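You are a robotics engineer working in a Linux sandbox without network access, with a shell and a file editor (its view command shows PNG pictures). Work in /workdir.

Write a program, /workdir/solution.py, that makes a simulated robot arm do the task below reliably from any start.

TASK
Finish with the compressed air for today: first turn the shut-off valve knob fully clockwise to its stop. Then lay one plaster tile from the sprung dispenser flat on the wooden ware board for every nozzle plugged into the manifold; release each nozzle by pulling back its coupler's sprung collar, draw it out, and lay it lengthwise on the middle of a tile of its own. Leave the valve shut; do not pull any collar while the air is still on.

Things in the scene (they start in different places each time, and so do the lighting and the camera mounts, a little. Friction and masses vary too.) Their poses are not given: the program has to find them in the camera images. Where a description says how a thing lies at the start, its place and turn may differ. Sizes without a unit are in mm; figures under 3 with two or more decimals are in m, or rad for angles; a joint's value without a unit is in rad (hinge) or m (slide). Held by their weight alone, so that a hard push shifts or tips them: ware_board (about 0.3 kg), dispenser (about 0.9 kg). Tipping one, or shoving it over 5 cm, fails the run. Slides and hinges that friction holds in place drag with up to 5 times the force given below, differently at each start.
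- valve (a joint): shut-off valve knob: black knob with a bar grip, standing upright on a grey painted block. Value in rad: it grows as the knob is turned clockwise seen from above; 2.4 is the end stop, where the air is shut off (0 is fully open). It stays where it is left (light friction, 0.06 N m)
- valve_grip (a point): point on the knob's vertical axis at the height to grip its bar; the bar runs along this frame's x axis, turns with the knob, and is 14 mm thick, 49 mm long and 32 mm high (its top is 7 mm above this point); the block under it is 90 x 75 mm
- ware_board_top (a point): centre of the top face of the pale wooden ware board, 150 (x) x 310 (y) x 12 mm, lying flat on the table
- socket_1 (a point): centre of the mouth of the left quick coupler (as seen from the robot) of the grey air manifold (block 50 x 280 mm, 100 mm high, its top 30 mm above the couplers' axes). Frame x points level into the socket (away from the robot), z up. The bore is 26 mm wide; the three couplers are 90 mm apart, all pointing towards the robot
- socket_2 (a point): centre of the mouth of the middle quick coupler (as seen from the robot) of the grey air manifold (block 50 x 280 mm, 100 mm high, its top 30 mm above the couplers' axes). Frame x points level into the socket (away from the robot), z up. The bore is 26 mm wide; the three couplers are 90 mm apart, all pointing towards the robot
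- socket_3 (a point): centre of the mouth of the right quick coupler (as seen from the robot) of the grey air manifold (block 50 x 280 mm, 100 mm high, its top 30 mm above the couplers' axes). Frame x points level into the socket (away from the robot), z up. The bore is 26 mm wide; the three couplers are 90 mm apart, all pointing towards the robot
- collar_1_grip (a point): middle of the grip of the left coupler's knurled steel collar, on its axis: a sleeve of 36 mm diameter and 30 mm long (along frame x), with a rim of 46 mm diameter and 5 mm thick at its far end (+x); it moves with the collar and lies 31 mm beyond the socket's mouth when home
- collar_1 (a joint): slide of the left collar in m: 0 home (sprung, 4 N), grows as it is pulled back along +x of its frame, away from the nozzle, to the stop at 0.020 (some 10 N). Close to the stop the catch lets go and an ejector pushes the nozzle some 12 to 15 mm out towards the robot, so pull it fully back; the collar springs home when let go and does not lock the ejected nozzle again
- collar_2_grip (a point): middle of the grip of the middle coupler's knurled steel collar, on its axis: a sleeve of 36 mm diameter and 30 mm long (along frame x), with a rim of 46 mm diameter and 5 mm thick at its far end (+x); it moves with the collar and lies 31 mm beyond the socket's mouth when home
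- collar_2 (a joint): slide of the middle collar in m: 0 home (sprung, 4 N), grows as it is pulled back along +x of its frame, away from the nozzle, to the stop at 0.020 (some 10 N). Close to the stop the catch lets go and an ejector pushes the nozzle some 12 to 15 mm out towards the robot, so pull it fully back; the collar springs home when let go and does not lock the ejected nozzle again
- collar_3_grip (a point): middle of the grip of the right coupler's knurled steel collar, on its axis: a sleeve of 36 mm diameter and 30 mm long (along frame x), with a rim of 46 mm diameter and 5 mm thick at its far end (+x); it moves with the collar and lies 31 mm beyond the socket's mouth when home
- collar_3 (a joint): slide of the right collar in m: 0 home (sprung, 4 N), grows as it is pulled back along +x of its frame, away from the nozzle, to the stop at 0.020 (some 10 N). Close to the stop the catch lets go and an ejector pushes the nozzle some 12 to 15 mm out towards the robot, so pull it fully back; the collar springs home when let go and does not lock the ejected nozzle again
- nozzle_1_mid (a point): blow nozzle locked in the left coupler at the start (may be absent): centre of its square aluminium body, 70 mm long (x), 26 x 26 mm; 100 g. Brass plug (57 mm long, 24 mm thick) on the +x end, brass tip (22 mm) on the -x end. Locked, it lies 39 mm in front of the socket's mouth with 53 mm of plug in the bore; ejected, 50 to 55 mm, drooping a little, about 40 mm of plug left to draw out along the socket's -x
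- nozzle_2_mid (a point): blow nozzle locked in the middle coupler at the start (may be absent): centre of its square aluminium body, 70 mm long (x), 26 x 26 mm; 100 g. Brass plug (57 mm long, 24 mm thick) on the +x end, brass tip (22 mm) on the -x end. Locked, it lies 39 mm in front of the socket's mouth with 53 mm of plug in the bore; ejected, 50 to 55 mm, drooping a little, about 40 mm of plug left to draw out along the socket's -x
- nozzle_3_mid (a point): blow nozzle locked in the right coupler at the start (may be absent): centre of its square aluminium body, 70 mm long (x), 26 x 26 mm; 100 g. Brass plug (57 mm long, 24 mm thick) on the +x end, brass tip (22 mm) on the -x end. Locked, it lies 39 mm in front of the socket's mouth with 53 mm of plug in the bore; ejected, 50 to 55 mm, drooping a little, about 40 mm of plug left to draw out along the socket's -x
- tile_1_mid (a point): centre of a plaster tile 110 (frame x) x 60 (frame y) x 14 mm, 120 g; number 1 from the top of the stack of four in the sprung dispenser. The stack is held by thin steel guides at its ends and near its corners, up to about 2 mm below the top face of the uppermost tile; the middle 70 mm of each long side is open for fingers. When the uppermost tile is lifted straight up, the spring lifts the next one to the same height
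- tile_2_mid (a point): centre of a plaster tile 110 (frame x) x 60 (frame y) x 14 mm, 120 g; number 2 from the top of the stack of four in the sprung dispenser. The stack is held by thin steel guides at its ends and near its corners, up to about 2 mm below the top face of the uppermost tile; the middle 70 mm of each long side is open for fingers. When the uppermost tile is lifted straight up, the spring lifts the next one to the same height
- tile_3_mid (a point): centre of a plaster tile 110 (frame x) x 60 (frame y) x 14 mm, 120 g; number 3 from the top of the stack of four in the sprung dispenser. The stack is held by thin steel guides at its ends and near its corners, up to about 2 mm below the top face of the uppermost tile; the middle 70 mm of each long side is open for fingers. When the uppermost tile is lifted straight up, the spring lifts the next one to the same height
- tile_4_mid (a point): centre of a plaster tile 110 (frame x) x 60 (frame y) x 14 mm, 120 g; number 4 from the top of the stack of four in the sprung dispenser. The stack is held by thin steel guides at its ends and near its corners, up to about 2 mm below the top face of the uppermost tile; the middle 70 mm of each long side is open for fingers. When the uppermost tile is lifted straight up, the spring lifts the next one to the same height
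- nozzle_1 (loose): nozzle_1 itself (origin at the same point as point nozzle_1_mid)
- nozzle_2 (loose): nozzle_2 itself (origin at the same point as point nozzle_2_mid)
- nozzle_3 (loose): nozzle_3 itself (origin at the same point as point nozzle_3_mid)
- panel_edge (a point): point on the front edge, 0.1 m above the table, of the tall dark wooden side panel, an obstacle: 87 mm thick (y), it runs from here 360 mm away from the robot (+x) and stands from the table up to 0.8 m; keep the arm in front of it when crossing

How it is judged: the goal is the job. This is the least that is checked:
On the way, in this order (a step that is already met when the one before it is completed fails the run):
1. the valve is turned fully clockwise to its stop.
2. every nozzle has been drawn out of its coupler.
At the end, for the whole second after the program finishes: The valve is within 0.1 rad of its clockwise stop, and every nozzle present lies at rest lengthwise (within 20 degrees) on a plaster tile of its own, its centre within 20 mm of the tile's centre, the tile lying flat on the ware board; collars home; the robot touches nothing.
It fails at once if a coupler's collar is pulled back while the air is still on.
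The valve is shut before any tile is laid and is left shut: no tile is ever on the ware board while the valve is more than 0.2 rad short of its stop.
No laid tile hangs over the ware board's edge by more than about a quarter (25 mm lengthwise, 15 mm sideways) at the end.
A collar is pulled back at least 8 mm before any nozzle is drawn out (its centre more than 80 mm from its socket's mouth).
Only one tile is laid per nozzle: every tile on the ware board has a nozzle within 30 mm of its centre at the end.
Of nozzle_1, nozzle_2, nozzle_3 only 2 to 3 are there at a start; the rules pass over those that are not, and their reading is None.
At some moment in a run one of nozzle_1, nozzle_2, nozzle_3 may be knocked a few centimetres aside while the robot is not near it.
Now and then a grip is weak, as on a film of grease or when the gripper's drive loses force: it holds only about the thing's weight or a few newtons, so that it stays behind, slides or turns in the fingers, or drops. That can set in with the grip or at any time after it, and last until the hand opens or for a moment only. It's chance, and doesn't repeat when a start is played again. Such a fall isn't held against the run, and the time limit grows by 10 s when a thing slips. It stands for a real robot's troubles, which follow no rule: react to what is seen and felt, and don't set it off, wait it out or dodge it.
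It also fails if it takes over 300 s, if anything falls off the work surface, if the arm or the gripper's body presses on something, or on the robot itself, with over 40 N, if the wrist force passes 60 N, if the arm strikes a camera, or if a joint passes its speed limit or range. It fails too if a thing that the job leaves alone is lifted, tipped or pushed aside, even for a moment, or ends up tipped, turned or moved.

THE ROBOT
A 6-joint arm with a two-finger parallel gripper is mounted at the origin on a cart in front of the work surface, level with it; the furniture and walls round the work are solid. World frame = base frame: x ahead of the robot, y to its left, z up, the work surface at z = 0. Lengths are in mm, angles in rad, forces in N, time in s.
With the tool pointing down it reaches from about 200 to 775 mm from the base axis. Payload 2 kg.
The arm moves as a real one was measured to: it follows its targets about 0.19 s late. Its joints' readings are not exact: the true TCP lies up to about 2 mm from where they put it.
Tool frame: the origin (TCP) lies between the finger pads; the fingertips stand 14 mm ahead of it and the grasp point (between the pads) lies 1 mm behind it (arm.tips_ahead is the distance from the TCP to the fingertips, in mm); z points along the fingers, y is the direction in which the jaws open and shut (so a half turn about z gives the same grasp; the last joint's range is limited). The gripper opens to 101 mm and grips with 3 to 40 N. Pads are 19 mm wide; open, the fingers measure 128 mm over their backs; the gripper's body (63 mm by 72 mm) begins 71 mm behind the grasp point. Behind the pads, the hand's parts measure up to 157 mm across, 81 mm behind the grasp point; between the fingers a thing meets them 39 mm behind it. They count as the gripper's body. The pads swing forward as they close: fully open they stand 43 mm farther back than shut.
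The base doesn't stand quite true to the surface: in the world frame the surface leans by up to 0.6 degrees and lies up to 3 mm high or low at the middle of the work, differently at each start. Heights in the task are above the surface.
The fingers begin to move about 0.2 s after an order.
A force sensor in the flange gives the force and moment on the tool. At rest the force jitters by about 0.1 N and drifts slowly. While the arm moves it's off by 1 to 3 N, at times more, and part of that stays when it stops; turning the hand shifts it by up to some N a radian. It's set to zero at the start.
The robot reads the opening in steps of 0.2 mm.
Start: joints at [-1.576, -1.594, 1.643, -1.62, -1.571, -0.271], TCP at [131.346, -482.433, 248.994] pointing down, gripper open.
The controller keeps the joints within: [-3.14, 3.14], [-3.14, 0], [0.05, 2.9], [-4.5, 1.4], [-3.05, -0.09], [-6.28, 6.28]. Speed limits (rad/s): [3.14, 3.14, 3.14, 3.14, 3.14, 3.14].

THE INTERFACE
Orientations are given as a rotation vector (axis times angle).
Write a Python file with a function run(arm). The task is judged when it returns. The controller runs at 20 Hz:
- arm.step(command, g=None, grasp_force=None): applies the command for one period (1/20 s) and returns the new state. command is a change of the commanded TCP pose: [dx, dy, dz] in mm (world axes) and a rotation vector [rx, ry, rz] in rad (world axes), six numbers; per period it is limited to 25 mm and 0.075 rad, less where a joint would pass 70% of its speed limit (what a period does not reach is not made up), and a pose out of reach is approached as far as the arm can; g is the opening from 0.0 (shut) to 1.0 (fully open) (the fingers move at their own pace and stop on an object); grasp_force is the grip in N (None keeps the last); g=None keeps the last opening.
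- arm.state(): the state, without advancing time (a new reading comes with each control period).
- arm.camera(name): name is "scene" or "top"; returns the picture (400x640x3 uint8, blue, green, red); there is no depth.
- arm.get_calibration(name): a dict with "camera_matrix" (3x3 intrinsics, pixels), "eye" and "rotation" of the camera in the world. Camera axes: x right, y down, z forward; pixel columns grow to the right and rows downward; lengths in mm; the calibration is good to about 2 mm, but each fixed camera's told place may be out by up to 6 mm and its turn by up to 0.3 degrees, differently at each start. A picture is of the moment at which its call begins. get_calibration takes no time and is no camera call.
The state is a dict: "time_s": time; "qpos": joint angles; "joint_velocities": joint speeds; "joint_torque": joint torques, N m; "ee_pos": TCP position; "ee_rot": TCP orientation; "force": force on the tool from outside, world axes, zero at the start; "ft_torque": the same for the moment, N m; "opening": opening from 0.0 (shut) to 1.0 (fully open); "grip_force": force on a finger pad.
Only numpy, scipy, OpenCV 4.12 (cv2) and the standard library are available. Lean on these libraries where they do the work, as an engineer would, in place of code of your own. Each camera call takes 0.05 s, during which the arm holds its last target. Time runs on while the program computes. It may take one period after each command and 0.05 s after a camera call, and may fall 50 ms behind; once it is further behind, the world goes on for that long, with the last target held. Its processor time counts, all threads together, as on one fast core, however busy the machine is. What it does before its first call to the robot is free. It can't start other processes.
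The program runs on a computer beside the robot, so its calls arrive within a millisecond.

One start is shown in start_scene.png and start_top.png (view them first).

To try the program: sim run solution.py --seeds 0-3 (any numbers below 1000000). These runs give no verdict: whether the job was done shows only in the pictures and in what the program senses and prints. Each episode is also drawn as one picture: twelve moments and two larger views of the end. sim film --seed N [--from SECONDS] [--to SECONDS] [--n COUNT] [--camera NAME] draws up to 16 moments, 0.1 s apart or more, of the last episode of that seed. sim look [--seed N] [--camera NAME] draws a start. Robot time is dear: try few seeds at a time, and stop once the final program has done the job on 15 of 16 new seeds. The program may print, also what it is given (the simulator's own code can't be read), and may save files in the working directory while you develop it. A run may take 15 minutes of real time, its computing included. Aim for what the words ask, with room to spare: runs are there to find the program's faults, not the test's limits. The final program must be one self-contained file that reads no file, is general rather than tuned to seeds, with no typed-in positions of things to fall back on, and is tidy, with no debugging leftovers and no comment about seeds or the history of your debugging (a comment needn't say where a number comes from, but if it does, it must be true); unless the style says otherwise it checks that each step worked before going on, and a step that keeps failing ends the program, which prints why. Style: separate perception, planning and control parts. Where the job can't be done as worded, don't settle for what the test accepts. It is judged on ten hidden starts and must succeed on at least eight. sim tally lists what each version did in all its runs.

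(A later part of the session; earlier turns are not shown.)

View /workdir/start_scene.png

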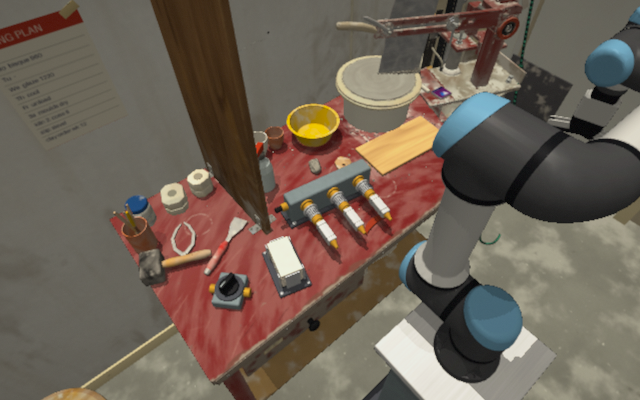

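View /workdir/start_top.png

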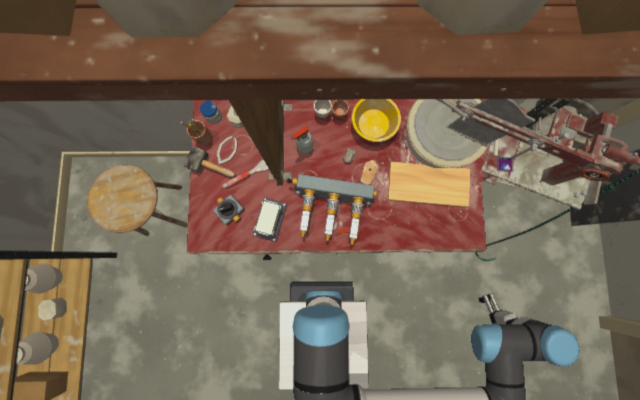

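```bash
cd /workdir; python3 dev/show.py data/run_29919644680.pkl | awk '$1>62' | grep -v -E 'tare|look|hover' | cut -c1-12,24-; python3 dev/show.py data/run_29919644680.pkl 76.5 84.5 2 | cut -c1-5,14-
```

```bash
cd /workdir; python3 dev/show.py data/run_935658706494.pkl | awk '$1>62 && $1<150' | grep -v -E 'tare|look|hover' | cut -c1-12,24-; sim film --seed 3 --from 121 --to 126 --n 12 --camera scene
```

```text
 62.34 0.60 le/pull_collar/shift/glide            [ 525.  -186.2   69.1] -3.25 gap 33.6 gf 31.6 Fmax [-8.9  0.1 -0.2] F [-3.8 -0.9 -5.5]
 62.94 0.35 le/pull_collar/release/fingers        [ 521.1 -185.8   69.7] -3.25 gap 47.9 gf 0.0 Fmax [-3.8 -1.4 -7. ] F [ 0.4 -0.1 -0.3]
 63.29 0.05 le/take/fingers                       [ 521.1 -185.8   69.8] -3.25 gap 48.1 gf 0.0 Fmax [ 0.4 -0.  -0.4] F [ 0.4 -0.  -0.4]
 63.34 0.80 le/take/glide                         [ 464.8 -179.9   69.9] -3.25 gap 48.1 gf 0.0 Fmax [ 1.  -0.2 -0.8] F [ 0.9 -0.5 -0.6]
 64.14 0.15 le/take/straddle/to_z/shift/glide     [ 455.7 -178.8   69.9] -3.25 gap 48.1 gf 0.0 Fmax [ 1.  -0.4 -0.1] F [ 0.4 -0.2 -0.7]
 64.84 0.50 le/take/pinch/fingers                 [ 452.3 -178.4   70.3] -3.25 gap 26.1 gf 3.3 Fmax [-0.1 -0.   0.4] F [-0.3  0.1  0.3]
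 65.34 0.05 le/take/pinch                         [ 452.4 -178.5   70.4] -3.25 gap 25.0 gf 31.1 Fmax [-1.2  0.5  3.1] F [-1.2  0.5  3.1]
 65.39 0.40 le/take/pinch/wait                    [ 452.4 -178.4   70.4] -3.25 gap 25.9 gf 4.0 Fmax [-0.1  0.3  0.5] F [-0.1  0.3  0.5]
 65.79 0.35 ase/fingers                           [ 452.3 -178.4   70.3] -3.25 gap 37.8 gf 0.0 Fmax [-0.6  0.5  1.5] F [-0.1 -0.1 -0.2]
 70.36 0.05 le/take/fingers                       [ 442.  -183.4  132. ] -3.25 gap 48.1 gf 0.0 Fmax [ 0.2  0.4 -0.2] F [ 0.2  0.4 -0.2]
 71.01 6.20 le/take/straddle/creep_down           [ 449.3 -178.1   71.7] -3.25 gap 48.1 gf 0.0 Fmax [0.7 0.1 0.7] F [0.2 0.1 0.3]
 77.66 0.50 le/take/pinch/fingers                 [ 449.3 -178.1   70.3] -3.25 gap 25.9 gf 3.0 Fmax [ 0.1 -0.2 -0.4] F [-0.1  0.1  0.1]
 78.16 0.05 le/take/pinch                         [ 449.4 -178.1   70.4] -3.25 gap 25.0 gf 31.5 Fmax [-0.8  0.6  2.4] F [-0.8  0.6  2.4]
 78.21 0.40 le/take/pinch/wait                    [ 449.3 -178.1   70.4] -3.25 gap 25.0 gf 31.4 Fmax [-0.6  0.5  2.4] F [-0.6  0.5  2.1]
 78.61 2.45 le/draw_and_lay/slide                 [ 404.1 -173.2   70.1] -3.25 gap 25.0 gf 31.0 Fmax [-0.5  0.7  2.1] F [ 0.1  0.1 -1.6]
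 81.06 0.75 le/draw_and_lay/shift/glide           [ 400.5 -172.8   80.3] -3.25 gap 25.0 gf 31.0 Fmax [ 0.1  0.2 -2.4] F [ 0.2  0.3 -2.1]
 81.81 0.50 d_lay/put/put/travel/to_z/shift/glide [ 400.8 -173.   121.4] -3.25 gap 25.0 gf 31.0 Fmax [-0.4  0.3 -3. ] F [ 0.1 -0.2 -1. ]
 82.31 1.35 le/draw_and_lay/put/put/travel/glide  [ 547.  -443.4  136.1] -3.18 gap 25.0 gf 30.9 Fmax [-37.5   7.5  -4.4] F [-37.5   7.5  -4.4]
 83.66 0.10 raw_and_lay/put/put/travel/glide/halt [ 548.8 -456.7  132.9] -3.18 gap 25.0 gf 35.6 Fmax [-56.3   7.8  -7.2] F [-56.3   7.8  -7.2]
 84.41 0.35 p_down                                [ 547. -452.  132.] -3.18 gap 25.0 gf 31.1 Fmax [-0.2  0.8  3.3] F [-0.2  0.8  3.3]
 84.76 0.35 ase/fingers                           [ 548.2 -451.8  132.8] -3.18 gap 36.9 gf 0.0 Fmax [9.2 1.8 4. ] F [8.8 1.3 3.7]
 89.33 0.65 /take_loose/feel_top/to_z/shift/glide [ 551.8 -421.2   90.6] -3.32 gap -0.0 gf 0.0 Fmax [9.  1.7 4.5] F [8.8 1.9 3.6]
 90.67 3.35 /take_loose/feel_top/creep_down       [ 551.9 -421.4   49.1] -3.32 gap 0.0 gf 5.3 Fmax [-2.1  1.8 10.3] F [-2.1  1.8 10.3]
 94.03 0.25 /take_loose/feel_top/shift/glide      [ 551.7 -421.1   52.9] -3.32 gap -0.0 gf 0.0 Fmax [-1.1  1.1  7.2] F [-0.   0.1 -0.9]
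 94.28 0.60 /take_loose/take/fingers              [ 551.8 -421.2   57.7] -3.32 gap 47.6 gf 0.0 Fmax [-0.   0.3 -0.8] F [ 0.   0.  -0.7]
 94.88 0.30 /take_loose/take/glide                [ 559.8 -424.5   57.8] -3.32 gap 48.1 gf 0.0 Fmax [-0.7  0.3 -1.2] F [ 0.1  0.5 -0.4]
 95.83 2.00 /take_loose/take/straddle/creep_down  [ 569.  -428.3   39.5] -3.32 gap 48.1 gf 0.0 Fmax [0.4 0.  0.9] F [ 0.3 -0.3  0.4]
 98.28 0.50 /take_loose/take/pinch/fingers        [ 569.1 -428.3   37.9] -3.32 gap 25.9 gf 3.4 Fmax [-0.7 -1.   0. ] F [-0.1 -0.1  0.1]
 98.78 0.05 /take_loose/take/pinch                [ 569.1 -428.4   38.1] -3.32 gap 25.0 gf 23.0 Fmax [-0.2 -0.3  2.2] F [-0.2 -0.3  2.2]
 98.83 0.40 /take_loose/take/pinch/wait           [ 569.1 -428.4   38.1] -3.32 gap 25.0 gf 22.8 Fmax [-0.2 -0.1  2. ] F [-0.1 -0.1  1.8]
 99.22 0.75 /draw_and_lay/shift/glide             [ 569.  -428.2   47.9] -3.32 gap 25.0 gf 22.5 Fmax [-0.6 -0.2 -1.8] F [ 0.  -0.1 -1.6]
 99.97 0.75 d_lay/put/put/travel/to_z/shift/glide [ 568.1 -428.3  126.3] -3.32 gap 25.0 gf 22.7 Fmax [-8.6  1.5 -4.2] F [-8.6  1.5 -4.2]
100.72 0.55 /draw_and_lay/put/put/travel/glide    [ 570.5 -387.1  146.2] -3.17 gap 25.0 gf 23.6 Fmax [-12.1   1.6  -4.8] F [-0.6  0.7 -1.5]
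101.28 0.85 draw_and_lay/put/put/to_z/shift/glide [ 570.8 -373.2   91.1] -3.17 gap 25.0 gf 23.6 Fmax [ 0.5  0.  -2.2] F [ 0.5  0.1 -2.1]
102.78 3.00 /draw_and_lay/put/put/creep_down      [ 570.9 -373.3   52.5] -3.17 gap 25.0 gf 24.4 Fmax [-2.1  1.   7.6] F [-2.1  1.   7.6]
105.78 0.35 /draw_and_lay/put/put/release/fingers [ 570.9 -373.2   53.1] -3.17 gap 38.1 gf 0.0 Fmax [-1.6  1.1  6.3] F [-0.  -0.   0.9]
111.02 0.75 pull_collar/straddle/to_z/shift/glide [529.8 -96.2  80.6] -3.25 gap 52.1 gf 0.0 Fmax [0.6 0.3 1.4] F [-0.   0.2  1.3]
112.42 0.45 le/pull_collar/pinch/fingers          [529.7 -96.3  68.7] -3.25 gap 34.6 gf 3.6 Fmax [-1.7 -1.4  5.3] F [-0.5 -0.2  0.9]
112.87 0.05 le/pull_collar/pinch                  [529.7 -96.3  68.9] -3.25 gap 33.6 gf 32.9 Fmax [-3.6  0.6  5.6] F [-3.6  0.6  5.6]
112.92 0.40 le/pull_collar/pinch/wait             [529.7 -96.3  68.9] -3.25 gap 33.6 gf 32.9 Fmax [-3.1  0.5  5.4] F [-2.9  0.3  5.4]
113.32 2.40 le/pull_collar/slide                  [550.1 -98.5  69.3] -3.25 gap 33.6 gf 33.4 Fmax [-21.9   2.1  10.1] F [-21.9   2.1  10.1]
115.72 0.40 le/pull_collar/wait                   [549.  -98.4  69.3] -3.25 gap 33.6 gf 32.2 Fmax [-18.2   1.4   7. ] F [-9.  -0.5 -0. ]
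116.12 0.60 le/pull_collar/shift/glide            [534.6 -96.8  69.2] -3.25 gap 33.6 gf 31.6 Fmax [-8.9 -0.6 -0.1] F [-4.6 -1.7 -5.8]
116.72 0.35 le/pull_collar/release/fingers        [530.9 -96.3  69.9] -3.25 gap 47.9 gf 0.0 Fmax [-3.4 -1.8 -7.5] F [ 0.5  0.  -0. ]
117.07 0.05 le/take/fingers                       [530.8 -96.3  69.9] -3.25 gap 48.1 gf 0.0 Fmax [ 0.3 -0.1 -0.1] F [ 0.3 -0.1 -0.1]
117.12 0.80 le/take/glide                         [474.6 -90.3  70. ] -3.25 gap 48.1 gf 0.0 Fmax [ 1.3 -0.5 -0.4] F [ 0.1 -0.3 -0.4]
117.92 0.15 le/take/straddle/to_z/shift/glide     [465.5 -89.3  70.1] -3.25 gap 48.1 gf 0.0 Fmax [-0.1 -0.6 -0.5] F [-0.3 -0.3  0.1]
118.57 0.50 le/take/pinch/fingers                 [462.  -88.9  70.4] -3.25 gap 25.9 gf 2.9 Fmax [-0.  -0.2  0.6] F [0.1 0.1 0.3]
119.07 0.05 le/take/pinch                         [462.1 -89.   70.5] -3.25 gap 25.0 gf 31.4 Fmax [-0.4  0.3  2.7] F [-0.4  0.3  2.7]
119.12 0.40 le/take/pinch/wait                    [462.1 -89.   70.5] -3.25 gap 25.0 gf 31.3 Fmax [-0.3  0.2  2.4] F [-0.2  0.1  2.1]
119.52 2.60 le/draw_and_lay/slide                 [413.9 -83.7  70.4] -3.25 gap 25.0 gf 30.9 Fmax [-0.1  0.1  2.4] F [ 0.2  0.  -0.8]
122.12 0.75 le/draw_and_lay/shift/glide           [410.3 -83.3  80.5] -3.25 gap 25.0 gf 30.9 Fmax [-0.6  0.1 -1.4] F [-0.5  0.1 -1. ]
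122.87 0.50 d_lay/put/put/travel/to_z/shift/glide [410.6 -83.5 121.6] -3.25 gap 25.0 gf 30.9 Fmax [-0.3 -0.3 -2.4] F [-0.5  0.3 -0.6]
123.37 1.55 le/draw_and_lay/put/put/travel/glide  [ 550.2 -432.   136.3] -3.23 gap 25.0 gf 31.0 Fmax [-32.6   8.1  -2.7] F [-32.6   8.1  -2.7]
124.92 0.10 raw_and_lay/put/put/travel/glide/halt [ 551.6 -448.6  133.1] -3.23 gap 25.0 gf 32.1 Fmax [-53.6  10.2  -6.2] F [-53.6  10.2  -6.2]
125.72 0.30 p_down                                [ 550.9 -442.   132.9] -3.23 gap 25.0 gf 30.7 Fmax [0.  0.5 3. ] F [0.  0.5 3. ]
126.02 0.35 ase/fingers                           [ 551.  -442.1  133.6] -3.23 gap 36.9 gf 0.0 Fmax [0.2 0.3 4.7] F [0.2 0.2 4.7]
130.44 0.65 /take_loose/feel_top/to_z/shift/glide [ 558.8 -354.4   90.7] -3.86 gap -0.0 gf 0.0 Fmax [-0.1  1.   5.4] F [-0.1 -0.2  4.4]
131.74 1.90 /take_loose/feel_top/creep_down       [ 558.9 -354.5   63.3] -3.86 gap 0.0 gf 5.3 Fmax [-2.6  2.8 10.3] F [-2.6  2.8 10.3]
133.64 0.25 /take_loose/feel_top/shift/glide      [ 558.7 -354.4   67.2] -3.86 gap -0.0 gf 0.0 Fmax [-1.9  1.8  6.8] F [-0.1  0.2 -1. ]
133.89 0.60 /take_loose/take/fingers              [ 558.8 -354.3   71.9] -3.86 gap 47.6 gf 0.0 Fmax [ 0.2 -0.1 -0.8] F [ 0.1 -0.1 -0.7]
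134.49 0.30 /take_loose/take/glide                [ 564.9 -359.6   72. ] -3.86 gap 48.1 gf 0.0 Fmax [-0.2  0.7 -0.4] F [-0.3  0.1 -0.5]
135.39 3.00 /take_loose/take/straddle/creep_down  [ 570.2 -364.3   43.7] -3.86 gap 48.1 gf 0.0 Fmax [ 0.2 -0.6  0.8] F [ 0.3 -0.2  0.8]
138.89 0.50 /take_loose/take/pinch/fingers        [ 570.2 -364.3   42. ] -3.86 gap 25.9 gf 3.3 Fmax [-0.  -0.2  0.6] F [-0.  -0.2  0.6]
139.39 0.05 /take_loose/take/pinch                [ 570.3 -364.4   42.1] -3.86 gap 25.2 gf 23.1 Fmax [ 0.2 -0.6  2.8] F [ 0.2 -0.6  2.8]
139.44 0.40 /take_loose/take/pinch/wait           [ 570.3 -364.4   42.1] -3.86 gap 25.2 gf 22.9 Fmax [-0.1 -0.1  2.1] F [-0.  -0.1  2. ]
139.84 0.75 /draw_and_lay/shift/glide             [ 570.1 -364.3   51.9] -3.86 gap 25.2 gf 22.5 Fmax [-0.1 -0.3  2. ] F [ 0.4 -0.4 -1.7]
140.59 0.65 d_lay/put/put/travel/to_z/shift/glide [ 570.4 -364.4  116.2] -3.86 gap 25.2 gf 22.5 Fmax [ 0.7  0.2 -2.8] F [ 0.1 -0.4 -1.9]
141.24 1.05 /draw_and_lay/put/put/travel/glide    [ 570.5 -372.3  136.1] -3.17 gap 25.2 gf 23.5 Fmax [-0.9 -0.6 -6.4] F [ 1.1  0.  -2.3]
142.29 0.85 draw_and_lay/put/put/to_z/shift/glide [ 570.7 -373.1   81. ] -3.17 gap 25.2 gf 23.5 Fmax [ 0.9  0.1 -2.6] F [ 0.9 -0.5 -1.6]
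143.79 3.00 /draw_and_lay/put/put/creep_down      [ 570.8 -373.2   42.5] -3.17 gap 25.2 gf 24.6 Fmax [-2.5  1.7  9.7] F [-2.5  1.7  9.7]
146.79 0.35 /draw_and_lay/put/put/release/fingers [ 570.7 -373.1   42.9] -3.17 gap 38.1 gf 0.0 Fmax [-1.9  1.6  7.8] F [-0.3  0.2  1.3]
151.48 0.75 /take_loose/feel_top/to_z/shift/glide [ 399.  -367.6   80. ] -3.40 gap -0.0 gf 0.0 Fmax [-0.8  0.5  2. ] F [ 0.1 -0.4  0.8]
152.88 3.00 /take_loose/feel_top/creep_down       [ 399.1 -367.6   39. ] -3.40 gap 0.0 gf 4.5 Fmax [-1.4  1.9  8.8] F [-1.4  1.9  8.8]
155.88 0.25 /take_loose/feel_top/shift/glide      [ 399.  -367.5   43. ] -3.40 gap -0.0 gf 0.0 Fmax [-1.2  1.2  7.7] F [ 0.2  0.4 -0.1]
156.13 0.60 /take_loose/take/fingers              [ 399.  -367.5   47.7] -3.40 gap 47.6 gf 0.0 Fmax [ 0.1  0.2 -0.6] F [ 0.1  0.1 -0.5]
156.73 0.30 /take_loose/take/glide                [ 406.3 -372.3   47.8] -3.40 gap 48.1 gf 0.0 Fmax [-0.4  0.3 -0.5] F [-0.4  0.3 -0.5]
157.68 3.00 /take_loose/take/straddle/creep_down  [ 414.9 -377.8   19.5] -3.40 gap 48.1 gf 0.0 Fmax [ 0.7 -0.3  0.9] F [0.4 0.1 0.3]
161.13 0.50 /take_loose/take/pinch/fingers        [ 415.  -377.8   17.7] -3.40 gap 26.1 gf 3.9 Fmax [-0.1 -0.4  0.9] F [-0.1  0.3  0.6]
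161.63 0.05 /take_loose/take/pinch                [ 415.1 -378.    17.9] -3.40 gap 25.2 gf 27.5 Fmax [-0.2  0.2  2.5] F [-0.2  0.2  2.5]
161.68 0.40 /take_loose/take/pinch/wait           [ 415.  -377.9   17.8] -3.40 gap 25.9 gf 6.8 Fmax [-0.2  0.1  2.6] F [0.1 0.  0.7]
162.08 0.35 ase/fingers                           [ 415.  -377.8   17.7] -3.40 gap 37.8 gf 0.0 Fmax [-0.4  0.4  1.6] F [-0.2 -0.1 -0.1]
166.44 0.75 /take_loose/feel_top/to_z/shift/glide [ 399.4 -368.4   80. ] -3.41 gap -0.0 gf 0.0 Fmax [-0.5  0.   0.5] F [ 0.2  0.  -0.4]
167.84 3.00 /take_loose/feel_top/creep_down       [ 399.5 -368.4   39. ] -3.41 gap 0.0 gf 4.6 Fmax [-1.2  1.9  9.4] F [-1.2  1.9  9.4]
170.84 0.25 /take_loose/feel_top/shift/glide      [ 399.4 -368.2   43. ] -3.41 gap -0.0 gf 0.0 Fmax [-1.1  1.6  8. ] F [ 0.2  0.1 -0.3]
171.09 0.60 /take_loose/take/fingers              [ 399.4 -368.3   47.7] -3.41 gap 47.6 gf 0.0 Fmax [-0.1  0.3 -0.7] F [-0.3  0.1 -0.6]
171.69 0.30 /take_loose/take/glide                [ 406.6 -373.1   47.8] -3.41 gap 48.1 gf 0.0 Fmax [-0.7  0.5 -0.5] F [-0.2  0.5 -0.4]
172.69 3.00 /take_loose/take/straddle/creep_down  [ 415.3 -378.8   19.5] -3.41 gap 48.1 gf 0.0 Fmax [ 0.5 -0.7  0.8] F [ 0.3 -0.3  0.4]
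176.19 0.50 /take_loose/take/pinch/fingers        [ 415.3 -378.9   17.8] -3.41 gap 26.1 gf 3.8 Fmax [ 0.2 -0.4  1.1] F [-0.   0.   0.6]
176.69 0.05 /take_loose/take/pinch                [ 415.4 -379.    17.9] -3.41 gap 25.2 gf 27.6 Fmax [-0.3  0.3  2.5] F [-0.3  0.3  2.5]
176.74 0.40 /take_loose/take/pinch/wait           [ 415.3 -378.9   17.8] -3.41 gap 25.9 gf 7.3 Fmax [-0.1  0.2  0.6] F [0.1 0.1 0.5]
177.14 0.35 ase/fingers                           [ 415.3 -378.8   17.7] -3.41 gap 37.8 gf 0.0 Fmax [-0.2  0.4  1.7] F [-0.2  0.1  0. ]
181.53 0.75 /take_loose/feel_top/to_z/shift/glide [ 399.4 -368.8   80. ] -3.44 gap -0.0 gf 0.0 Fmax [-0.7  0.5  0.7] F [0.3 0.8 0. ]
182.97 3.00 /take_loose/feel_top/creep_down       [ 399.4 -368.8   39. ] -3.44 gap 0.0 gf 4.5 Fmax [-1.2  2.1  8.8] F [-1.2  2.1  8.8]
185.97 0.25 /take_loose/feel_top/shift/glide      [ 399.3 -368.7   43.1] -3.44 gap -0.0 gf 0.0 Fmax [-1.1  2.1  7.4] F [ 0.2  0.7 -0.8]
186.22 0.60 /take_loose/take/fingers              [ 399.3 -368.7   47.7] -3.44 gap 47.6 gf 0.0 Fmax [ 0.2  0.3 -0.9] F [ 0.1  0.1 -0.7]
186.82 0.30 /take_loose/take/glide                [ 406.5 -373.7   47.8] -3.44 gap 48.1 gf 0.0 Fmax [-0.5  1.1 -0.7] F [ 0.   0.  -0.7]
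187.78 3.00 /take_loose/take/straddle/creep_down  [ 415.1 -379.7   19.6] -3.44 gap 48.1 gf 0.0 Fmax [0.5 0.3 0.8] F [-0.4 -0.2  0.5]
191.22 0.50 /take_loose/take/pinch/fingers        [ 415.1 -379.7   17.8] -3.44 gap 26.1 gf 4.0 Fmax [-0.2 -0.3  0.9] F [-0.2  0.1  0.5]
191.72 0.05 /take_loose/take/pinch                [ 415.2 -379.8   18. ] -3.44 gap 25.2 gf 27.1 Fmax [-0.5 -0.1  2.5] F [-0.5 -0.1  2.5]
191.78 0.40 /take_loose/take/pinch/wait           [ 415.2 -379.8   18. ] -3.44 gap 25.2 gf 27.1 Fmax [-0.3 -0.2  2.7] F [-0.3 -0.2  2.6]
192.18 0.75 /draw_and_lay/shift/glide             [ 415.1 -379.6   27.8] -3.44 gap 25.2 gf 26.8 Fmax [-0.4 -0.1  2.5] F [-0.2 -0.  -1.3]
192.93 0.85 d_lay/put/put/travel/to_z/shift/glide [ 415.3 -379.9  121.1] -3.44 gap 25.2 gf 26.7 Fmax [-0.2 -0.1 -2.2] F [-0.4 -0.5 -1.1]
193.78 0.90 /draw_and_lay/put/put/travel/glide    [ 547.5 -461.5  136.5] -3.20 gap 25.2 gf 27.6 Fmax [-28.9   2.3  -1.3] F [-28.9   2.3  -1.3]
194.68 0.10 raw_and_lay/put/put/travel/glide/halt [ 549.8 -466.1  133.3] -3.20 gap 25.2 gf 34.0 Fmax [-54.3  10.1  -5. ] F [-50.1   9.2  -4.3]
195.38 9.00 p_down                                [ 549.2 -464.7   46.5] -3.20 gap 25.2 gf 30.2 Fmax [8.1 1.5 4.4] F [8.1 1.5 4.4]
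204.38 0.35 ase/fingers                           [ 549.2 -464.6   47.3] -3.20 gap 37.1 gf 0.0 Fmax [8.  1.4 4. ] F [7.5 1.4 2.3]
209.49 0.65 /take_loose/feel_top/to_z/shift/glide [ 536.3 -464.5   90.6] -3.16 gap -0.0 gf 0.0 Fmax [7.6 1.7 3.8] F [7.6 1.3 2.3]
210.79 1.95 /take_loose/feel_top/creep_down       [ 536.3 -464.5   62.9] -3.16 gap 0.0 gf 4.3 Fmax [-2.8  2.2  8.7] F [-2.8  2.2  8.7]
212.74 0.25 /take_loose/feel_top/shift/glide      [ 536.2 -464.4   66.9] -3.16 gap -0.0 gf 0.0 Fmax [-1.7  1.   5.4] F [-0.   0.2 -0.3]
212.99 0.60 /take_loose/take/fingers              [ 536.3 -464.4   71.6] -3.16 gap 47.6 gf 0.0 Fmax [-0.1  0.  -0.6] F [-0.1  0.  -0.5]
213.59 0.30 /take_loose/take/glide                [ 544.3 -464.7   71.7] -3.16 gap 48.1 gf 0.0 Fmax [-1.   0.2 -0.6] F [ 0.3 -0.1  0. ]
214.49 3.00 /take_loose/take/straddle/creep_down  [ 551.4 -464.9   43.4] -3.16 gap 48.1 gf 0.0 Fmax [ 0.2 -0.2  0.8] F [-0.3 -0.3  0.1]
218.04 0.50 /take_loose/take/pinch/fingers        [ 551.4 -464.9   41.6] -3.16 gap 25.9 gf 3.2 Fmax [-0.1  0.2  0.5] F [-0.1  0.2  0.5]
218.54 0.05 /take_loose/take/pinch                [ 551.5 -465.    41.8] -3.16 gap 25.2 gf 22.5 Fmax [ 0.2 -0.2 -0.7] F [ 0.2 -0.2 -0.7]
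218.59 0.40 /take_loose/take/pinch/wait           [ 551.4 -464.9   41.7] -3.16 gap 25.2 gf 22.8 Fmax [0.1 0.  2. ] F [-0.   0.2  1.9]
218.99 0.75 /draw_and_lay/shift/glide             [ 551.4 -464.8   51.6] -3.16 gap 25.2 gf 22.5 Fmax [ 0.  -0.2  1.8] F [-0.1  0.  -1.4]
219.74 0.70 d_lay/put/put/travel/to_z/shift/glide [ 551.6 -465.1  122.4] -3.16 gap 25.2 gf 22.5 Fmax [-0.3 -0.2 -2.5] F [ 0.3 -0.8 -0.8]
220.44 0.45 /draw_and_lay/put/put/travel/glide    [ 561.1 -469.8  135.4] -3.20 gap 25.2 gf 22.9 Fmax [-2.4  0.9 -5.7] F [-2.   0.4 -5.4]
220.89 0.85 draw_and_lay/put/put/to_z/shift/glide [ 566.5 -472.5   80.9] -3.20 gap 25.2 gf 23.5 Fmax [-1.4  0.1 -5.2] F [ 0.2 -0.4 -1.5]
222.34 3.00 /draw_and_lay/put/put/creep_down      [ 566.6 -472.7   42.7] -3.20 gap 25.2 gf 24.6 Fmax [-2.7  1.4 10. ] F [-2.7  1.4 10. ]
225.34 0.35 /draw_and_lay/put/put/release/fingers [ 566.5 -472.6   43.2] -3.20 gap 38.1 gf 0.0 Fmax [-1.8  1.1  7.8] F [-0.1  0.1  1. ]
76.51straddle/creep_down [ 449.29 -178.1    76.33   -3.25] [-0.01  0.02  1.84] F [0.3 0.2 0.4] Mz -0.00 gap 48.1 gf 0.00
76.61straddle/creep_down [ 449.29 -178.1    75.33   -3.25] [-0.02 -0.03  1.84] F [0.3 0.5 0.3] Mz -0.00 gap 48.1 gf 0.00
76.71straddle/creep_down [ 449.29 -178.1    74.33   -3.25] [-0.02  0.02  1.81] F [0.4 0.1 0.5] Mz -0.00 gap 48.1 gf 0.00
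76.81straddle/creep_down [ 449.29 -178.1    73.33   -3.25] [-0.02  0.01  1.82] F [0.5 0.1 0.5] Mz 0.00 gap 48.1 gf 0.00
76.91straddle/creep_down [ 449.29 -178.1    72.33   -3.25] [-0.04  0.02  1.82] F [0.2 0.1 0.3] Mz 0.00 gap 48.1 gf 0.00
77.01straddle/creep_down [ 449.29 -178.1    71.33   -3.25] [-0.04  0.03  1.81] F [0.5 0.3 0.4] Mz -0.00 gap 48.1 gf 0.00
77.11straddle/creep_down [ 449.29 -178.1    70.33   -3.25] [-0.01 -0.05  1.84] F [0.2 0.4 0.5] Mz 0.00 gap 48.1 gf 0.00
77.21ch/tare/settle/wait [ 449.29 -178.1    70.31   -3.25] [-0.04 -0.01  0.9 ] F [0.4 0.2 0. ] Mz -0.01 gap 48.1 gf 0.00
77.31e/pinch/tare/settle [ 449.29 -178.1    70.31   -3.25] [-0.05 -0.01  0.33] F [0.5 0.  0.2] Mz -0.00 gap 48.1 gf 0.00
77.41e/pinch/tare/settle [ 449.29 -178.1    70.31   -3.25] [-0.03  0.02  0.1 ] F [0.3 0.  0.4] Mz -0.00 gap 48.1 gf 0.00
77.51zle/take/pinch/tare [ 449.29 -178.1    70.31   -3.25] [-0.04  0.01  0.03] F [0.3 0.1 0.5] Mz 0.00 gap 48.1 gf 0.00
77.61zle/take/pinch/tare [ 449.29 -178.1    70.31   -3.25] [-0.01 -0.01  0.03] F [ 0.4 -0.1  0.4] Mz 0.00 gap 48.1 gf 0.00
77.71/take/pinch/fingers [ 449.29 -178.1    70.31   -3.25] [-0.01  0.02  0.01] F [-0.   0.  -0.2] Mz -0.00 gap 48.1 gf 0.00
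77.81/take/pinch/fingers [ 449.29 -178.1    70.31   -3.25] [-0.02 -0.    0.01] F [-0.1  0.1 -0.1] Mz 0.00 gap 48.1 gf 0.00
77.91/take/pinch/fingers [ 449.29 -178.1    70.31   -3.25] [-0.04  0.03 -0.02] F [ 0.   0.1 -0.4] Mz -0.00 gap 36.7 gf 0.00
78.01/take/pinch/fingers [ 449.29 -178.1    70.31   -3.25] [-0.02 -0.01  0.03] F [-0.1 -0.2  0.2] Mz 0.01 gap 25.9 gf 2.62
78.11/take/pinch/fingers [ 449.29 -178.1    70.31   -3.25] [-0.01  0.    0.02] F [-0.1  0.1  0.1] Mz 0.00 gap 25.9 gf 2.97
78.21zle/take/pinch/wait [ 449.29 -178.1    70.31   -3.25] [0.02 0.   0.1 ] F [-0.6  0.5  2.4] Mz 0.02 gap 25.0 gf 31.44
78.31zle/take/pinch/wait [ 449.29 -178.1    70.31   -3.25] [ 0.05 -0.05  0.14] F [-0.6  0.5  2. ] Mz 0.02 gap 25.0 gf 31.43
78.41zle/take/pinch/wait [ 449.29 -178.1    70.31   -3.25] [ 0.04 -0.04  0.13] F [-0.7  0.7  2.1] Mz 0.02 gap 25.0 gf 31.43
78.51zle/take/pinch/wait [ 449.29 -178.1    70.31   -3.25] [ 0.08 -0.03  0.13] F [-0.6  0.5  2.3] Mz 0.01 gap 25.0 gf 31.43
78.61/draw_and_lay/slide [ 448.3  -177.99   70.32   -3.25] [ 1.06 -0.13  0.15] F [-0.5  0.7  2.1] Mz 0.02 gap 25.0 gf 31.43
78.71/draw_and_lay/slide [ 446.31 -177.78   70.33   -3.25] [ 2.67 -0.41  0.16] F [ 1.  -0.1  1. ] Mz 0.00 gap 25.0 gf 31.27
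78.81/draw_and_lay/slide [ 444.32 -177.56   70.33   -3.25] [ 3.29 -0.4   0.1 ] F [ 0.4 -0.3  0.5] Mz -0.00 gap 25.0 gf 31.21
78.91/draw_and_lay/slide [ 442.34 -177.35   70.33   -3.25] [ 3.5  -0.39  0.06] F [ 0.3 -0.1 -0.4] Mz -0.00 gap 25.0 gf 31.15
79.01/draw_and_lay/slide [ 440.35 -177.13   70.33   -3.25] [ 3.55 -0.38  0.  ] F [ 0.3 -0.2 -0.6] Mz -0.00 gap 25.0 gf 31.08
79.11/draw_and_lay/slide [ 438.36 -176.92   70.33   -3.25] [ 3.52 -0.35 -0.07] F [ 0.2 -0.  -1. ] Mz -0.00 gap 25.0 gf 31.02
79.21/draw_and_lay/slide [ 436.37 -176.7    70.33   -3.25] [ 3.52 -0.35 -0.07] F [ 0.3  0.2 -1.7] Mz -0.01 gap 25.0 gf 30.99
79.31/draw_and_lay/slide [ 434.38 -176.49   70.32   -3.25] [ 3.54 -0.35 -0.05] F [ 0.5  0.2 -1.6] Mz -0.00 gap 25.0 gf 30.99
79.41/draw_and_lay/slide [ 432.39 -176.27   70.31   -3.25] [ 3.52 -0.33 -0.07] F [ 0.4  0.2 -1.4] Mz -0.00 gap 25.0 gf 30.99
79.51/draw_and_lay/slide [ 430.4  -176.06   70.31   -3.25] [ 3.51 -0.35 -0.1 ] F [ 0.4  0.1 -1.5] Mz -0.00 gap 25.0 gf 30.99
79.61/draw_and_lay/slide [ 428.42 -175.84   70.3    -3.25] [ 3.54 -0.36 -0.05] F [ 0.4  0.2 -1.5] Mz -0.00 gap 25.0 gf 30.99
79.71/draw_and_lay/slide [ 426.43 -175.63   70.29   -3.25] [ 3.54 -0.35 -0.06] F [ 0.4  0.3 -1.4] Mz -0.01 gap 25.0 gf 30.99
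79.81/draw_and_lay/slide [ 424.44 -175.41   70.28   -3.25] [ 3.53 -0.32 -0.09] F [ 0.8  0.  -1.6] Mz -0.00 gap 25.0 gf 30.99
79.91/draw_and_lay/slide [ 422.45 -175.2    70.28   -3.25] [ 3.53 -0.35 -0.05] F [ 0.5 -0.1 -1.5] Mz -0.00 gap 25.0 gf 30.99
80.01/draw_and_lay/slide [ 420.46 -174.98   70.27   -3.25] [ 3.54 -0.35 -0.05] F [ 0.5  0.3 -1.6] Mz -0.00 gap 25.0 gf 30.99
80.11/draw_and_lay/slide [ 418.47 -174.77   70.26   -3.25] [ 3.51 -0.34 -0.08] F [ 0.2  0.1 -1.6] Mz -0.00 gap 25.0 gf 30.99
80.21/draw_and_lay/slide [ 416.49 -174.55   70.26   -3.25] [ 3.52 -0.34 -0.08] F [ 0.1  0.3 -1.7] Mz -0.01 gap 25.0 gf 30.99
80.31/draw_and_lay/slide [ 414.5  -174.34   70.25   -3.25] [ 3.53 -0.36 -0.06] F [ 0.4  0.1 -1.8] Mz -0.01 gap 25.0 gf 30.99
80.41/draw_and_lay/slide [ 412.51 -174.12   70.24   -3.25] [ 3.52 -0.32 -0.08] F [ 0.1  0.  -1.4] Mz -0.00 gap 25.0 gf 30.99
80.51/draw_and_lay/slide [ 410.52 -173.91   70.23   -3.25] [ 3.55 -0.35 -0.05] F [ 0.6  0.  -1.3] Mz -0.01 gap 25.0 gf 30.99
80.61/draw_and_lay/slide [ 408.53 -173.7    70.22   -3.25] [ 3.53 -0.34 -0.07] F [ 0.3  0.  -1.7] Mz -0.00 gap 25.0 gf 30.99
80.71/draw_and_lay/slide [ 406.54 -173.48   70.21   -3.25] [ 3.53 -0.34 -0.06] F [ 0.3  0.2 -2.1] Mz 0.00 gap 25.0 gf 30.99
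80.81/draw_and_lay/slide [ 404.55 -173.27   70.2    -3.25] [ 3.52 -0.35 -0.06] F [ 0.5 -0.1 -1.8] Mz -0.00 gap 25.0 gf 30.99
80.91/draw_and_lay/slide [ 402.57 -173.05   70.19   -3.25] [ 3.53 -0.31 -0.08] F [ 0.4  0.1 -1.6] Mz -0.00 gap 25.0 gf 30.99
81.01/draw_and_lay/slide [ 400.58 -172.84   70.18   -3.25] [ 3.54 -0.32 -0.05] F [ 0.1  0.1 -1.6] Mz -0.00 gap 25.0 gf 30.99
81.11and_lay/shift/glide [ 400.58 -172.84   71.18   -3.25] [ 1.64 -0.13 -1.04] F [ 0.2  0.  -1.4] Mz -0.00 gap 25.0 gf 30.99
81.21and_lay/shift/glide [ 400.58 -172.84   73.18   -3.25] [ 0.55 -0.   -2.54] F [ 0.  -0.1 -1.9] Mz -0.00 gap 25.0 gf 30.99
81.31and_lay/shift/glide [ 400.58 -172.84   75.18   -3.25] [ 0.16  0.05 -3.27] F [ 0.2  0.2 -1.7] Mz -0.00 gap 25.0 gf 30.99
81.41and_lay/shift/glide [ 400.58 -172.84   77.18   -3.25] [ 0.03  0.06 -3.55] F [-0.2  0.2 -1.9] Mz -0.00 gap 25.0 gf 30.99
81.51and_lay/shift/glide [ 400.58 -172.84   79.18   -3.25] [-0.06  0.08 -3.68] F [-0.   0.  -1.7] Mz -0.00 gap 25.0 gf 30.99
81.61and_lay/shift/glide [ 400.58 -172.84   81.18   -3.25] [-0.07  0.05 -3.7 ] F [ 0.1  0.2 -2.4] Mz -0.01 gap 25.0 gf 30.99
81.71and_lay/shift/glide [ 400.58 -172.84   82.18   -3.25] [-0.07  0.06 -2.75] F [ 0.1  0.1 -2.2] Mz -0.01 gap 25.0 gf 30.99
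81.81el/to_z/shift/glide [ 400.58 -172.84   84.68   -3.25] [-0.06  0.02 -3.74] F [-0.2  0.3 -2. ] Mz 0.00 gap 25.0 gf 30.99
81.91el/to_z/shift/glide [ 400.58 -172.84   97.18   -3.25] [ -0.17   0.19 -14.14] F [-0.4  0.3 -3. ] Mz 0.00 gap 25.0 gf 30.99
82.01el/to_z/shift/glide [ 400.58 -172.84  112.18   -3.25] [ -0.18   0.14 -22.19] F [ 0.3  0.7 -2.6] Mz -0.01 gap 25.0 gf 30.98
82.11el/to_z/shift/glide [ 400.58 -172.84  127.18   -3.25] [  0.    -0.01 -25.55] F [ 0.3 -0.  -1.6] Mz 0.00 gap 25.0 gf 30.98
82.21el/to_z/shift/glide [ 400.58 -172.84  135.74   -3.25] [  0.14  -0.14 -20.57] F [ 0.4 -0.5 -1.4] Mz 0.00 gap 25.0 gf 30.98
82.31ut/put/travel/glide [ 401.54 -174.59  136.26   -3.25] [-0.69  1.5  -9.69] F [ 0.   0.1 -0.9] Mz -0.00 gap 25.0 gf 30.99
82.41ut/put/travel/glide [ 406.33 -183.37  136.26   -3.25] [-5.04  9.37 -3.76] F [-0.2  0.8 -1.5] Mz -0.00 gap 25.0 gf 30.99
82.51ut/put/travel/glide [ 414.97 -199.16  136.26   -3.24] [-11.03  20.35  -1.33] F [-0.3  1.5 -1.3] Mz -0.00 gap 25.0 gf 30.99
82.61ut/put/travel/glide [ 427.44 -221.98  136.26   -3.24] [-17.62  32.54  -0.33] F [-1.1  0.9 -1.7] Mz -0.00 gap 25.0 gf 30.99
82.71ut/put/travel/glide [ 442.78 -250.05  136.26   -3.23] [-23.42  43.51   0.23] F [-1.8  0.9 -1.6] Mz -0.01 gap 25.0 gf 30.99
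82.81ut/put/travel/glide [ 458.13 -278.13  136.26   -3.22] [-26.02  48.56   0.6 ] F [-1.7  0.5 -1.1] Mz -0.00 gap 25.0 gf 30.98
82.91ut/put/travel/glide [ 473.48 -306.21  136.26   -3.22] [-26.95  50.49   0.85] F [-0.3 -0.1 -1.8] Mz -0.01 gap 25.0 gf 30.98
83.01ut/put/travel/glide [ 488.83 -334.29  136.26   -3.21] [-27.27  51.13   0.95] F [ 0.2  1.1 -1.9] Mz -0.00 gap 25.0 gf 30.98
83.11ut/put/travel/glide [ 504.18 -362.37  136.26   -3.2 ] [-27.38  51.3    1.  ] F [ 0.8  1.5 -1.9] Mz -0.01 gap 25.0 gf 30.98
83.21ut/put/travel/glide [ 519.52 -390.45  136.26   -3.2 ] [-27.4   51.3    0.98] F [ 0.4  0.5 -1.7] Mz -0.00 gap 25.0 gf 30.98
83.31ut/put/travel/glide [ 534.87 -418.53  136.26   -3.19] [-27.35  51.22   0.94] F [ 0.4  0.6 -1.8] Mz -0.01 gap 25.0 gf 30.98
83.41ut/put/travel/glide [ 548.36 -443.2   136.26   -3.18] [-25.51  47.76   0.97] F [ 0.9 -0.4 -2.2] Mz -0.00 gap 25.0 gf 30.98
83.51ut/put/travel/glide [ 558.01 -460.86  136.26   -3.18] [-20.84  39.     0.83] F [ 0.6 -0.6 -1.6] Mz -0.01 gap 25.0 gf 30.97
83.61ut/put/travel/glide [ 563.82 -471.49  136.26   -3.18] [-16.8   28.06  -0.12] F [-37.5   7.5  -4.4] Mz 0.54 gap 25.0 gf 30.91
83.71t/travel/glide/halt [ 548.23 -451.73  134.21   -3.18] [ 0.62 -4.97 -1.3 ] F [-56.3   7.8  -7.2] Mz 0.80 gap 25.0 gf 35.62
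83.81wn/tare/settle/wait [ 548.23 -451.73  134.21   -3.18] [ 0.17 -5.3  -1.19] F [-27.5  -4.9  -5.9] Mz -0.35 gap 25.0 gf 30.35
83.91ep_down/tare/settle [ 548.23 -451.73  134.21   -3.18] [-0.56 -2.48 -0.87] F [-14.8  -1.1  -5.8] Mz -0.12 gap 25.0 gf 30.46
84.01ep_down/tare/settle [ 548.23 -451.73  134.21   -3.18] [-1.11 -0.99 -0.82] F [-11.4  -0.6  -4.7] Mz -0.05 gap 25.0 gf 30.59
84.11ep_down/tare/settle [ 548.23 -451.73  134.21   -3.18] [-1.31 -0.55 -0.78] F [-9.5 -1.1 -4.3] Mz -0.10 gap 25.0 gf 30.65
84.21ep_down/tare/settle [ 548.23 -451.73  134.21   -3.18] [-1.39 -0.38 -0.76] F [-8.8 -1.4 -4.2] Mz -0.13 gap 25.0 gf 30.66
84.31creep_down/tare [ 548.23 -451.73  134.21   -3.18] [-1.39 -0.3  -0.76] F [-8.7 -1.3 -4. ] Mz -0.12 gap 25.0 gf 30.67
84.41creep_down [ 548.23 -451.73  133.71   -3.18] [-1.4  -0.29 -0.3 ] F [-0. -0. -0.] Mz -0.01 gap 25.0 gf 30.68
```

```text
 62.24 2.45 le/pull_collar/slide                  [ 592.6 -165.8   69.7] -3.12 gap 33.9 gf 32.7 Fmax [-22.3   1.6   9.2] F [-22.3   1.6   9.2]
 64.69 0.40 le/pull_collar/wait                   [ 591.5 -165.9   69.8] -3.12 gap 33.9 gf 31.6 Fmax [-18.8   1.    6.5] F [-9.1 -0.6  0.1]
 65.09 0.60 le/pull_collar/shift/glide            [ 577.1 -166.2   69.7] -3.12 gap 33.9 gf 31.2 Fmax [-8.9 -0.7 -0. ] F [-4.  -1.1 -4.2]
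 65.69 0.35 le/pull_collar/release/fingers        [ 573.2 -166.4   70.3] -3.12 gap 47.9 gf 0.0 Fmax [-3.4 -1.1 -5.3] F [ 0.6  0.2 -0.6]
 66.04 0.05 le/take/fingers                       [ 573.1 -166.4   70.3] -3.12 gap 48.1 gf 0.0 Fmax [ 0.6  0.2 -0.7] F [ 0.6  0.2 -0.7]
 66.09 0.80 le/take/glide                         [ 516.6 -168.2   70.4] -3.12 gap 48.1 gf 0.0 Fmax [ 1.3  0.2 -0.7] F [-0.4  0.6 -0.1]
 66.89 0.15 le/take/straddle/to_z/shift/glide     [ 507.5 -168.4   70.5] -3.12 gap 48.1 gf 0.0 Fmax [-0.1 -0.  -0.7] F [ 0.1  0.1 -0.4]
 67.54 0.50 le/take/pinch/fingers                 [ 504.1 -168.4   70.7] -3.12 gap 25.9 gf 3.0 Fmax [0.1 0.5 0.9] F [-0.2  0.4  0.7]
 68.04 0.05 le/take/pinch                         [ 504.2 -168.4   70.8] -3.12 gap 25.0 gf 31.3 Fmax [-0.7  1.1  2.7] F [-0.7  1.1  2.7]
 68.09 0.40 le/take/pinch/wait                    [ 504.2 -168.4   70.8] -3.12 gap 25.0 gf 31.3 Fmax [-0.6  1.4  2.5] F [-0.6  1.4  2.5]
 68.49 2.60 le/draw_and_lay/slide                 [ 455.7 -169.6   70.6] -3.12 gap 25.0 gf 30.9 Fmax [-0.4  1.   2.6] F [-0.2 -0.6 -1. ]
 71.09 0.75 le/draw_and_lay/shift/glide           [ 452.1 -169.7   80.8] -3.12 gap 25.0 gf 30.9 Fmax [-0.5  0.2 -1.1] F [-0.4  0.2 -0.9]
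 71.84 0.45 d_lay/put/put/travel/to_z/shift/glide [ 452.3 -169.9  115.7] -3.12 gap 25.0 gf 30.9 Fmax [-0.5  0.5 -2.3] F [-0.7 -0.5 -0.3]
 72.29 1.20 le/draw_and_lay/put/put/travel/glide  [ 477.3 -411.2  135.1] -3.01 gap 25.0 gf 30.9 Fmax [-1.2  0.2 -1.8] F [-0.1 -0.9 -0.4]
 73.49 0.85 draw_and_lay/put/put/to_z/shift/glide [ 478.5 -426.2   79.7] -3.01 gap 25.0 gf 30.9 Fmax [-0.6 -0.7  0.5] F [-0.5  0.1 -0.4]
 75.04 2.70 le/draw_and_lay/put/put/creep_down    [ 478.6 -426.3   44.1] -3.01 gap 25.0 gf 31.6 Fmax [0.6 1.3 6.1] F [0.6 1.3 6.1]
 77.74 0.35 /draw_and_lay/put/put/release/fingers [ 478.6 -426.3   44.9] -3.01 gap 38.1 gf 0.0 Fmax [0.6 0.6 4.3] F [ 0.2 -0.1  0.6]
 82.16 0.80 /take_loose/feel_top/to_z/shift/glide [ 422.4 -374.4   74.9] -3.13 gap -0.0 gf 0.0 Fmax [-0.1 -0.4  1.6] F [-0.4  0.3  0.2]
 83.56 1.90 /take_loose/feel_top/creep_down       [ 422.6 -374.7   48.7] -3.13 gap 0.0 gf 6.9 Fmax [-2.3  2.1 14.1] F [-2.3  2.1 14.1]
 85.46 0.25 /take_loose/feel_top/shift/glide      [ 422.4 -374.3   52.6] -3.13 gap -0.0 gf 0.0 Fmax [-1.5  1.2  9.8] F [ 0.4  0.1 -0.3]
 85.71 0.60 /take_loose/take/fingers              [ 422.4 -374.3   57.3] -3.13 gap 47.6 gf 0.0 Fmax [ 0.1 -0.5 -0.6] F [ 0.1 -0.4 -0.6]
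 86.31 0.30 /take_loose/take/glide                [ 430.5 -376.2   57.4] -3.13 gap 48.1 gf 0.0 Fmax [ 0.1 -0.2 -0.7] F [ 0.2 -0.3  0.5]
 87.26 2.05 /take_loose/take/straddle/creep_down  [ 438.5 -377.9   38.6] -3.13 gap 48.1 gf 0.0 Fmax [ 0.8 -0.3  0.2] F [-0.   0.   0.4]
 89.86 0.50 /take_loose/take/pinch/fingers        [ 438.5 -377.9   36.9] -3.13 gap 25.9 gf 3.8 Fmax [ 0.  -0.3  0.4] F [ 0.  -0.3  0.4]
 90.36 0.05 /take_loose/take/pinch                [ 438.6 -378.1   37.1] -3.13 gap 25.0 gf 22.6 Fmax [-0.  -0.4  1.9] F [-0.  -0.4  1.9]
 90.41 0.40 /take_loose/take/pinch/wait           [ 438.6 -378.    37.1] -3.13 gap 25.0 gf 22.7 Fmax [-0.1 -0.3  2.8] F [-0.1 -0.3  2.8]
 90.81 0.75 /draw_and_lay/shift/glide             [ 438.5 -377.8   46.9] -3.13 gap 25.0 gf 22.3 Fmax [-0.1 -0.4  2.6] F [ 0.1 -0.1 -1.7]
 91.56 0.75 d_lay/put/put/travel/to_z/shift/glide [ 438.7 -378.1  125.9] -3.13 gap 25.0 gf 22.3 Fmax [-0.2 -0.2 -2.4] F [ 0.5 -0.1 -1.7]
 92.31 0.55 /draw_and_lay/put/put/travel/glide    [ 459.3 -339.   145. ] -3.04 gap 25.0 gf 22.3 Fmax [-0.2 -1.3 -1.8] F [ 0.   0.5 -1.1]
 92.86 0.85 draw_and_lay/put/put/to_z/shift/glide [ 466.8 -324.6   89.9] -3.04 gap 25.0 gf 22.3 Fmax [ 0.6 -0.2 -1.6] F [ 0.4 -0.4 -1.1]
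 94.36 3.00 /draw_and_lay/put/put/creep_down      [ 466.9 -324.7   51.4] -3.04 gap 25.0 gf 23.7 Fmax [-2.4  2.  12.7] F [-2.4  2.  12.7]
 97.36 0.35 /draw_and_lay/put/put/release/fingers [ 466.8 -324.6   51.9] -3.04 gap 38.1 gf 0.0 Fmax [-1.6  1.   8.9] F [0.1 0.  1.1]
102.49 0.75 pull_collar/straddle/to_z/shift/glide [567.3  12.9  82. ] -3.12 gap 52.1 gf 0.0 Fmax [0.3 0.6 1.5] F [-0.5  0.3  0.8]
103.89 0.50 le/pull_collar/pinch/fingers          [567.2  13.3  70.3] -3.12 gap 34.8 gf 2.5 Fmax [-1.7  6.8  5.8] F [-1.2  3.4  2.5]
104.39 0.15 le/pull_collar/pinch/shift/glide      [567.2  13.4  70.2] -3.12 gap 34.8 gf 2.4 Fmax [-1.2  3.5  2.8] F [-0.9  2.9  2.6]
104.54 0.30 le/pull_collar/pinch/wait             [567.2  13.4  70.3] -3.12 gap 34.8 gf 2.4 Fmax [-1.   2.3  2.3] F [-1.   1.3  2.1]
104.84 0.05 le/pull_collar/pinch                  [567.3  13.4  70.4] -3.12 gap 33.9 gf 32.7 Fmax [-3.4  1.5  6.6] F [-3.4  1.5  6.6]
104.89 0.40 le/pull_collar/pinch/wait             [567.3  13.5  70.5] -3.12 gap 33.9 gf 32.7 Fmax [-3.1  1.6  6.5] F [-3.   1.5  6.4]
105.29 2.40 le/pull_collar/slide                  [587.8  14.   70.7] -3.12 gap 33.9 gf 33.0 Fmax [-22.3   0.4   9.6] F [-22.3   0.4   9.6]
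107.69 0.40 le/pull_collar/wait                   [586.7  13.9  70.7] -3.12 gap 33.9 gf 32.0 Fmax [-18.4   0.3   6.7] F [-9.3 -0.2 -0. ]
108.09 0.60 le/pull_collar/shift/glide            [572.3  13.6  70.7] -3.12 gap 33.9 gf 31.5 Fmax [-9.4  0.   0.1] F [-4.6 -0.5 -4.3]
108.69 0.35 le/pull_collar/release/fingers        [568.5  13.3  71.3] -3.12 gap 47.9 gf 0.0 Fmax [-3.6 -0.2 -5.4] F [ 0.4  0.  -0.5]
109.04 0.05 le/take/fingers                       [568.4  13.3  71.3] -3.12 gap 48.1 gf 0.0 Fmax [ 0.4  0.2 -0.4] F [ 0.4  0.2 -0.4]
109.09 0.80 le/take/glide                         [512.   11.6  71.5] -3.12 gap 48.1 gf 0.0 Fmax [ 0.7 -0.8 -1.3] F [-0.  -0.2 -0.4]
109.89 0.15 le/take/straddle/to_z/shift/glide     [502.8  11.4  71.5] -3.12 gap 48.1 gf 0.0 Fmax [ 0.2 -0.  -0.6] F [ 0.1 -0.  -0.5]
110.54 0.50 le/take/pinch/fingers                 [499.4  11.3  71.7] -3.12 gap 25.9 gf 3.2 Fmax [0.2 0.4 1.1] F [-0.3  0.6  0.6]
111.04 0.05 le/take/pinch                         [499.5  11.4  71.8] -3.12 gap 25.0 gf 31.3 Fmax [-0.9  1.1  2.8] F [-0.9  1.1  2.8]
111.09 0.40 le/take/pinch/wait                    [499.5  11.4  71.7] -3.12 gap 25.9 gf 4.0 Fmax [0.3 1.4 0.7] F [0.3 1.  0.5]
111.49 0.35 ase/fingers                           [499.4  11.3  71.7] -3.12 gap 37.8 gf 0.0 Fmax [-0.3  1.1  1.6] F [ 0.4 -0.2  0.1]
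116.99 0.05 le/take/fingers                       [491.9  15.9 133.2] -3.12 gap 48.1 gf 0.0 Fmax [ 0.4 -0.2  0.2] F [ 0.4 -0.2  0.2]
117.59 6.20 le/take/straddle/creep_down           [495.7  11.1  73.1] -3.12 gap 48.1 gf 0.0 Fmax [ 0.6 -0.6  1.1] F [ 0.6 -0.6  0.2]
124.19 0.50 le/take/pinch/fingers                 [495.8  11.3  71.7] -3.12 gap 25.9 gf 2.8 Fmax [-0.1  1.1  1.1] F [-0.3  0.6  0.7]
124.69 0.05 le/take/pinch                         [495.8  11.3  71.8] -3.12 gap 25.0 gf 31.4 Fmax [-1.   1.2  2.9] F [-1.   1.2  2.9]
124.74 0.40 le/take/pinch/wait                    [495.8  11.3  71.7] -3.12 gap 25.9 gf 3.5 Fmax [-0.1  1.5  0.3] F [-0.2  0.6  0.5]
125.14 0.35 ase/fingers                           [495.7  11.2  71.8] -3.12 gap 37.8 gf 0.0 Fmax [-0.5  1.1  1.8] F [-0.1 -0.2  0.1]
130.51 0.05 le/take/fingers                       [491.9  15.9 133.3] -3.12 gap 48.1 gf 0.0 Fmax [0.1 0.1 0.1] F [0.1 0.1 0.1]
131.11 6.20 le/take/straddle/creep_down           [495.7  11.2  73.1] -3.12 gap 48.1 gf 0.0 Fmax [ 0.5 -0.3  0.6] F [ 0.2 -0.   0.2]
137.71 0.50 le/take/pinch/fingers                 [495.7  11.3  71.7] -3.12 gap 25.9 gf 2.8 Fmax [-0.2  1.4  0.9] F [-0.2  0.9  0.7]
138.21 0.05 le/take/pinch                         [495.8  11.3  71.9] -3.12 gap 25.0 gf 31.4 Fmax [-0.7  1.6  2.7] F [-0.7  1.6  2.7]
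138.26 0.40 le/take/pinch/wait                    [495.8  11.3  71.9] -3.12 gap 25.0 gf 31.4 Fmax [-0.6  1.7  2.5] F [-0.6  1.4  2.3]
138.66 2.40 le/draw_and_lay/slide                 [451.3  10.1  71.6] -3.12 gap 25.0 gf 31.0 Fmax [-0.4  1.6  2.2] F [ 0.5  0.1 -1.3]
141.06 0.75 le/draw_and_lay/shift/glide           [447.7  10.   81.8] -3.12 gap 25.0 gf 31.0 Fmax [ 0.7  0.  -2. ] F [ 0.  -0.4 -1.1]
141.81 0.45 d_lay/put/put/travel/to_z/shift/glide [448.    9.9 116.5] -3.12 gap 25.0 gf 31.0 Fmax [ 0.  -0.2 -2.5] F [-0.2  0.4 -0.8]
142.26 1.60 le/draw_and_lay/put/put/travel/glide  [ 481.4 -365.7  135.4] -2.71 gap 25.0 gf 30.9 Fmax [-0.2  0.5 -2.4] F [ 0.1  0.2 -1. ]
143.86 0.85 draw_and_lay/put/put/to_z/shift/glide [ 482.8 -385.9   80. ] -2.71 gap 25.0 gf 30.9 Fmax [ 0.3 -0.4 -1.5] F [ 1.  -0.5 -0.9]
145.36 2.75 le/draw_and_lay/put/put/creep_down    [ 482.9 -385.9   44. ] -2.71 gap 25.0 gf 31.9 Fmax [0.1 2.  7.9] F [0.1 2.  7.9]
148.11 0.35 /draw_and_lay/put/put/release/fingers [ 482.8 -385.8   44.6] -2.71 gap 38.1 gf 0.2 Fmax [0.7 0.9 5. ] F [-0.2  0.3  0.4]
picture: /workdir/pics/part_0_3.png
```

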